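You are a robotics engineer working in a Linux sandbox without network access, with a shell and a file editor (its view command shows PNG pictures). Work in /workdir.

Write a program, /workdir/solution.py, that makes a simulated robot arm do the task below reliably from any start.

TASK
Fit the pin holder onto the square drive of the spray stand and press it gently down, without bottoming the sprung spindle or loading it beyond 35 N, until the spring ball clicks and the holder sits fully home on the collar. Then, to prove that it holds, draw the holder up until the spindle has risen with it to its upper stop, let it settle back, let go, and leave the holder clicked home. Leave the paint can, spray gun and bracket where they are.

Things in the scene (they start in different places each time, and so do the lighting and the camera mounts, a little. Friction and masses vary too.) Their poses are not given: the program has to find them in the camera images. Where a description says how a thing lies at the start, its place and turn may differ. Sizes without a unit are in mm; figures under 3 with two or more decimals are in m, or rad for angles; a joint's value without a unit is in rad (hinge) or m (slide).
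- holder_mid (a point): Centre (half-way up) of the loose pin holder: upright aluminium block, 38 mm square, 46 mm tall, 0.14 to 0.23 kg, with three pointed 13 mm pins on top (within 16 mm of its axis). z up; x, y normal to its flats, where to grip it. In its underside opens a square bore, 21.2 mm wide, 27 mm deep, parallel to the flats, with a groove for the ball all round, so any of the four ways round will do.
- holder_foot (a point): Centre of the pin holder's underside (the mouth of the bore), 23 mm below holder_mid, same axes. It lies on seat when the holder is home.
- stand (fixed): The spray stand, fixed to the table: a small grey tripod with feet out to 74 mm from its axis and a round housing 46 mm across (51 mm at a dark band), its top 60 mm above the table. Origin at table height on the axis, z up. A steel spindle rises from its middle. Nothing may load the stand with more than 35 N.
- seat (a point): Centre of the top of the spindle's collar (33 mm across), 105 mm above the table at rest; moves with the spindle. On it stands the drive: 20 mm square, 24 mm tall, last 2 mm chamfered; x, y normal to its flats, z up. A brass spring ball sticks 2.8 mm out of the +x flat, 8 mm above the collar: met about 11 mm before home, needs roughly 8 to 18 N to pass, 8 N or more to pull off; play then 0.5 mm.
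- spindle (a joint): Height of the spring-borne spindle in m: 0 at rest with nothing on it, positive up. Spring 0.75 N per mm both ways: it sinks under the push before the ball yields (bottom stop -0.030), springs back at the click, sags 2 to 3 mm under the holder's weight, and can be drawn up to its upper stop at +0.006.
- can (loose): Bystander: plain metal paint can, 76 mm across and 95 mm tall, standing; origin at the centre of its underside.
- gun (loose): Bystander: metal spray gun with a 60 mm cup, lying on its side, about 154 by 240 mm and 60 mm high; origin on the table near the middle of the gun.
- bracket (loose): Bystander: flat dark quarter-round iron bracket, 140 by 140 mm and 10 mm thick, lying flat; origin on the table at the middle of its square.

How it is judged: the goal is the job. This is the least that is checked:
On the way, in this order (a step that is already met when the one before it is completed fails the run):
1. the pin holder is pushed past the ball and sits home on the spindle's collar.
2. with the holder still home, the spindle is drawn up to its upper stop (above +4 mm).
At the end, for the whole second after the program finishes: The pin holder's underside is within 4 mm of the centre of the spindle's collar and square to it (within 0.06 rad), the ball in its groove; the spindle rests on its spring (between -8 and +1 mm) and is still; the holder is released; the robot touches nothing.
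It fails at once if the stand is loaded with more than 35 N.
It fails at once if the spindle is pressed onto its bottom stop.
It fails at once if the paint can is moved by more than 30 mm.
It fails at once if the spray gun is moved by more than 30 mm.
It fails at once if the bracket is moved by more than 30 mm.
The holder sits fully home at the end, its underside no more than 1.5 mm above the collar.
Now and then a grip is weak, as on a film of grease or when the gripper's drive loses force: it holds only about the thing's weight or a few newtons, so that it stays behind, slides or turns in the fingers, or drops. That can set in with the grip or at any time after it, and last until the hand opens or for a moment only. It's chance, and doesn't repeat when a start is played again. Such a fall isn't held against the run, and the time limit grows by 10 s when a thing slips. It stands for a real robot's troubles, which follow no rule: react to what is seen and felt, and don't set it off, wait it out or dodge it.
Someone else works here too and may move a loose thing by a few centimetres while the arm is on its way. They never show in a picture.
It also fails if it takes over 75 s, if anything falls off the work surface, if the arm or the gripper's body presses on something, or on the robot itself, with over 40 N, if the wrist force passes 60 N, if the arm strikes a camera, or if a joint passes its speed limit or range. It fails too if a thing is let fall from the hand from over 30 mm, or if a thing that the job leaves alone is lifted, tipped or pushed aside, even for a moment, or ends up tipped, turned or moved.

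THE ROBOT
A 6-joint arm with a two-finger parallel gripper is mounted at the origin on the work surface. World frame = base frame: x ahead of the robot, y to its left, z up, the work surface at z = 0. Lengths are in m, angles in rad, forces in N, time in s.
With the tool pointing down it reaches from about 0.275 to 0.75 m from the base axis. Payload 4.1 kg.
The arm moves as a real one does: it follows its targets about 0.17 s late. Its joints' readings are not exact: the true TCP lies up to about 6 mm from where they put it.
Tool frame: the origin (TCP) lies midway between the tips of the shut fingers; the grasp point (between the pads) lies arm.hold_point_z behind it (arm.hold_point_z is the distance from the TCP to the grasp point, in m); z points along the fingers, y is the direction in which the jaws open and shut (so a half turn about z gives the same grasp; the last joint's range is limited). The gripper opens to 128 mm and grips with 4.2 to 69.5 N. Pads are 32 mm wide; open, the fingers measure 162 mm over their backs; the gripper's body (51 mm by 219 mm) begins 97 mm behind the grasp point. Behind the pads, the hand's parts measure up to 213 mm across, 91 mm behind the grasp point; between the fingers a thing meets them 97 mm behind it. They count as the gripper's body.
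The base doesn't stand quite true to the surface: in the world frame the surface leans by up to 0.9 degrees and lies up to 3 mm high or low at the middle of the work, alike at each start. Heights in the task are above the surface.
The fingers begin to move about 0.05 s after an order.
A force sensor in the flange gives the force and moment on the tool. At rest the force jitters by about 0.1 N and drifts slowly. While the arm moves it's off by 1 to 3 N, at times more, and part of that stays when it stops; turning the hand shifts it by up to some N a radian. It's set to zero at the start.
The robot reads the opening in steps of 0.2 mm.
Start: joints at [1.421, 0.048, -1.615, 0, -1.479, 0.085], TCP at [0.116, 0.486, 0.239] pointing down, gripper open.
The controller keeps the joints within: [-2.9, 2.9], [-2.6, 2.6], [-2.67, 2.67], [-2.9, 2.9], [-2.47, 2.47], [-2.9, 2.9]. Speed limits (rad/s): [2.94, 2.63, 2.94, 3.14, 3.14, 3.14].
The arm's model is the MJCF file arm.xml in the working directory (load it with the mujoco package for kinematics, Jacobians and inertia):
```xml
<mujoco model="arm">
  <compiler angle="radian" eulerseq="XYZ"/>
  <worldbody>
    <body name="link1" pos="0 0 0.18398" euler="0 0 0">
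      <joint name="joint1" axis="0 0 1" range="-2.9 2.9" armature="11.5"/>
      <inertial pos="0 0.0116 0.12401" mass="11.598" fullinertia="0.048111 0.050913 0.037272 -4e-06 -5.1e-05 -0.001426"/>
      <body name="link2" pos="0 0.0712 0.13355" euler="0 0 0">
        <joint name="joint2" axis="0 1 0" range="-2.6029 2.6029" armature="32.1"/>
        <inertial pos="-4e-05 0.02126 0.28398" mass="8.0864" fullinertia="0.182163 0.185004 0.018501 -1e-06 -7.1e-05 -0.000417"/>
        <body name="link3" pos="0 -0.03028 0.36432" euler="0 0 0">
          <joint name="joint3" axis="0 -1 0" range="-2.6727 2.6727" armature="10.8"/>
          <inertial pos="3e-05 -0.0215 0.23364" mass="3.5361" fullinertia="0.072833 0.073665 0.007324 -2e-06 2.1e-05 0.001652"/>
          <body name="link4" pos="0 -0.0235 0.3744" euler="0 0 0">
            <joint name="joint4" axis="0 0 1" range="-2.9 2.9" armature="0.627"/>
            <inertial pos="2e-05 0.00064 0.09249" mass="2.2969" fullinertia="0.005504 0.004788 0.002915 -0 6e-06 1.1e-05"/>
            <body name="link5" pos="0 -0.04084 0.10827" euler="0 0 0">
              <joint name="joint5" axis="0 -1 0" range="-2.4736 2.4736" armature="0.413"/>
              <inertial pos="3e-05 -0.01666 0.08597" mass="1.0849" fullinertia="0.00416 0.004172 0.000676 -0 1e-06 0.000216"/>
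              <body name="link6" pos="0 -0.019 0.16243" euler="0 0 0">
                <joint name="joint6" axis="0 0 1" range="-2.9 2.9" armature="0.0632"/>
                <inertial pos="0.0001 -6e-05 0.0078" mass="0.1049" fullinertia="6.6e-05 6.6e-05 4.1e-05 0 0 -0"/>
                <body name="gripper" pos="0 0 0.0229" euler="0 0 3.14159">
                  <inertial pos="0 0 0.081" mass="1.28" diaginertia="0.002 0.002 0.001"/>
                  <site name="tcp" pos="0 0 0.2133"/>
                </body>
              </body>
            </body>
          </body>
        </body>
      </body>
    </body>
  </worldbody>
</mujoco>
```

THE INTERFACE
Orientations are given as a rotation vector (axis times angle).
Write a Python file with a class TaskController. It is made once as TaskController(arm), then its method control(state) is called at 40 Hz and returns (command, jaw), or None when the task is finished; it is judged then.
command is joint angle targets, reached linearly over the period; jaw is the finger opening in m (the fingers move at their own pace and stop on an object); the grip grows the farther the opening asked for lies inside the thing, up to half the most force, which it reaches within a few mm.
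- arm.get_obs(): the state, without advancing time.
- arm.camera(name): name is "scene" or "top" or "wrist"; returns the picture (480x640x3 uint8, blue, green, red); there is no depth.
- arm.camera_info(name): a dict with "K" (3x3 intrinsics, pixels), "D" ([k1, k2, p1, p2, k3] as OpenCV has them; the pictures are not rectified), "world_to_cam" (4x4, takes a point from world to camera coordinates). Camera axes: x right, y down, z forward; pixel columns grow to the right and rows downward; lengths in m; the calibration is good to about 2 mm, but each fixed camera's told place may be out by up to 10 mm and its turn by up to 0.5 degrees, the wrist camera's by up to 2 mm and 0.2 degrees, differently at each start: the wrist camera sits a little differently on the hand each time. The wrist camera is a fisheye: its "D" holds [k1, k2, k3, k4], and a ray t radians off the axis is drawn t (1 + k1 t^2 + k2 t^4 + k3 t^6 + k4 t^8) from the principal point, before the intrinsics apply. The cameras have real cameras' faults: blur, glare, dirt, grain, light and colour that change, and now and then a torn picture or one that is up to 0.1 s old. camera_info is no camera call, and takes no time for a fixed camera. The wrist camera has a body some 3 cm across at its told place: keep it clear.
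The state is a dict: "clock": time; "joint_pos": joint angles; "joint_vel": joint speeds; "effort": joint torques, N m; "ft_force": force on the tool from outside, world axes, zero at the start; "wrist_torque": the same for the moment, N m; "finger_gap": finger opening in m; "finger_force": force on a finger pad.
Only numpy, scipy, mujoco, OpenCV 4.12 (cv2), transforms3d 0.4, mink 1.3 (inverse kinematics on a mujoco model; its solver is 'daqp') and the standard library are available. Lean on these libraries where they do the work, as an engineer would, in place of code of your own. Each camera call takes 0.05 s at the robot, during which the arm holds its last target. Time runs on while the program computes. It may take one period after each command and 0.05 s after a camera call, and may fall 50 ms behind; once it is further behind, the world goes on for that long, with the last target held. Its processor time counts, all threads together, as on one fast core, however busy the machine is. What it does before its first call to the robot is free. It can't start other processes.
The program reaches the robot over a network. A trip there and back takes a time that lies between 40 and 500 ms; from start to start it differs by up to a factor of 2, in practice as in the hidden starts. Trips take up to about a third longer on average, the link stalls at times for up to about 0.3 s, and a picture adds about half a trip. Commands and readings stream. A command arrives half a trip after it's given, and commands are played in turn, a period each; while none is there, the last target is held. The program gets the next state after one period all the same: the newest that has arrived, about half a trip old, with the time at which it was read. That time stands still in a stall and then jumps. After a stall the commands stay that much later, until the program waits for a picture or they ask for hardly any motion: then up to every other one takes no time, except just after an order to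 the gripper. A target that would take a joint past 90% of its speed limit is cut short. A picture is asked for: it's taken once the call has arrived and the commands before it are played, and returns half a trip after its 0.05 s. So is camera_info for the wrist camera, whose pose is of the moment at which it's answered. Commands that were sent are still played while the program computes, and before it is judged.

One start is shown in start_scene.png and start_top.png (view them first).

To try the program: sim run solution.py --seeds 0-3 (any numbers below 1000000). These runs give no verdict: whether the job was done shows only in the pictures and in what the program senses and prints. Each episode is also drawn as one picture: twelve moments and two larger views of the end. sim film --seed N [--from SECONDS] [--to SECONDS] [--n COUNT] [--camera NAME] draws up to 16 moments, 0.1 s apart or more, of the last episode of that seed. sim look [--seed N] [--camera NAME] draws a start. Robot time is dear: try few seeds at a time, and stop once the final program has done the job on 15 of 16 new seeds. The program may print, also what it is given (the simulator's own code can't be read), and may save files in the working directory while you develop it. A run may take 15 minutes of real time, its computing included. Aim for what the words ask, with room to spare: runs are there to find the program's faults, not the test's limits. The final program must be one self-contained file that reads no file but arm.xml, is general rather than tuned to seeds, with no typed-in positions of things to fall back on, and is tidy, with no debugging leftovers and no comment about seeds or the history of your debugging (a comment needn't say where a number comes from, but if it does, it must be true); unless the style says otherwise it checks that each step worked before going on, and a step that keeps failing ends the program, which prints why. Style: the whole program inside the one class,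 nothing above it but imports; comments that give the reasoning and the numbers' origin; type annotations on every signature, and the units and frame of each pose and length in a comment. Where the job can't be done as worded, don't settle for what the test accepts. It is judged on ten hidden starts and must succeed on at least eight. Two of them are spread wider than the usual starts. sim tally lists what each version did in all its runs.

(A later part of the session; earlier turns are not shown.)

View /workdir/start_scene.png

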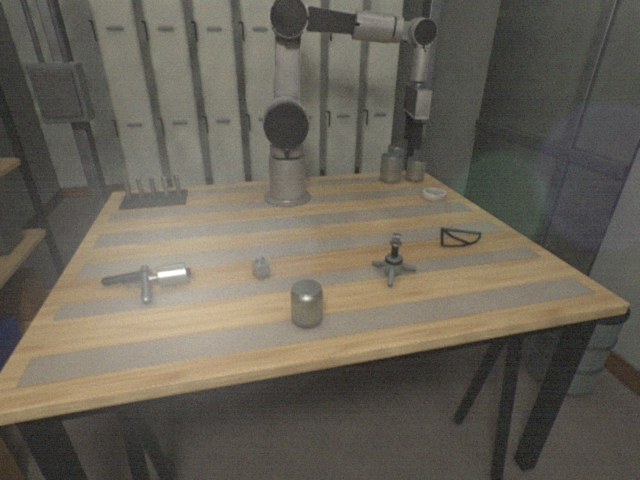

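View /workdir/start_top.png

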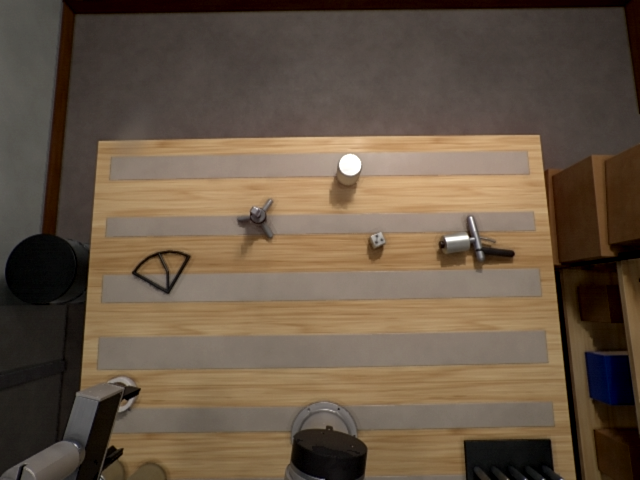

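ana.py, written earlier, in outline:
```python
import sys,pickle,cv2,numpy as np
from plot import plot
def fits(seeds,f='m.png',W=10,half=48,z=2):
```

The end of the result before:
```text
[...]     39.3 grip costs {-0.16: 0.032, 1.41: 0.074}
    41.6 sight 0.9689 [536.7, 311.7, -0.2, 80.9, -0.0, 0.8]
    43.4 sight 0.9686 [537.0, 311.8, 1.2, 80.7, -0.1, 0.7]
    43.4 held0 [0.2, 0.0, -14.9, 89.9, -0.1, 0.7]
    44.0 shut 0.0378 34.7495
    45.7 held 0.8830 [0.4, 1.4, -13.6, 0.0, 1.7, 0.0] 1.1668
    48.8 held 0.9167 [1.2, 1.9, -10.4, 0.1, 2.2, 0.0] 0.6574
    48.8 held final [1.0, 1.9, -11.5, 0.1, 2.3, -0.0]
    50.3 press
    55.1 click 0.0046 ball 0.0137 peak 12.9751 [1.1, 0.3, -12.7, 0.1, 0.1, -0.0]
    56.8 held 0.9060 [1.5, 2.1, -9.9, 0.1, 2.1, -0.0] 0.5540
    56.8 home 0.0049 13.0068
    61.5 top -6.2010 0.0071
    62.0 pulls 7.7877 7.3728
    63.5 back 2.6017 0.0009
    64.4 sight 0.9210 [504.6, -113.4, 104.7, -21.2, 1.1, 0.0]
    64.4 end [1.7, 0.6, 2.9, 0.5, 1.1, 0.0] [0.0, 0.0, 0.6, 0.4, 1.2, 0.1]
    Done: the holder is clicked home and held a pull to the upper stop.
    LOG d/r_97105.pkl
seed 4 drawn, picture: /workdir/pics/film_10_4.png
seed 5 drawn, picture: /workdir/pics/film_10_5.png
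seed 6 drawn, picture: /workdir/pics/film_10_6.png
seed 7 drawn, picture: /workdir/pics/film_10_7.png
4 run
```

View /workdir/m2.png

```bash
cd /workdir; python -c "
import ana; ana.fits([5,7],W=7,z=4,half=35)"
```

View /workdir/m.png

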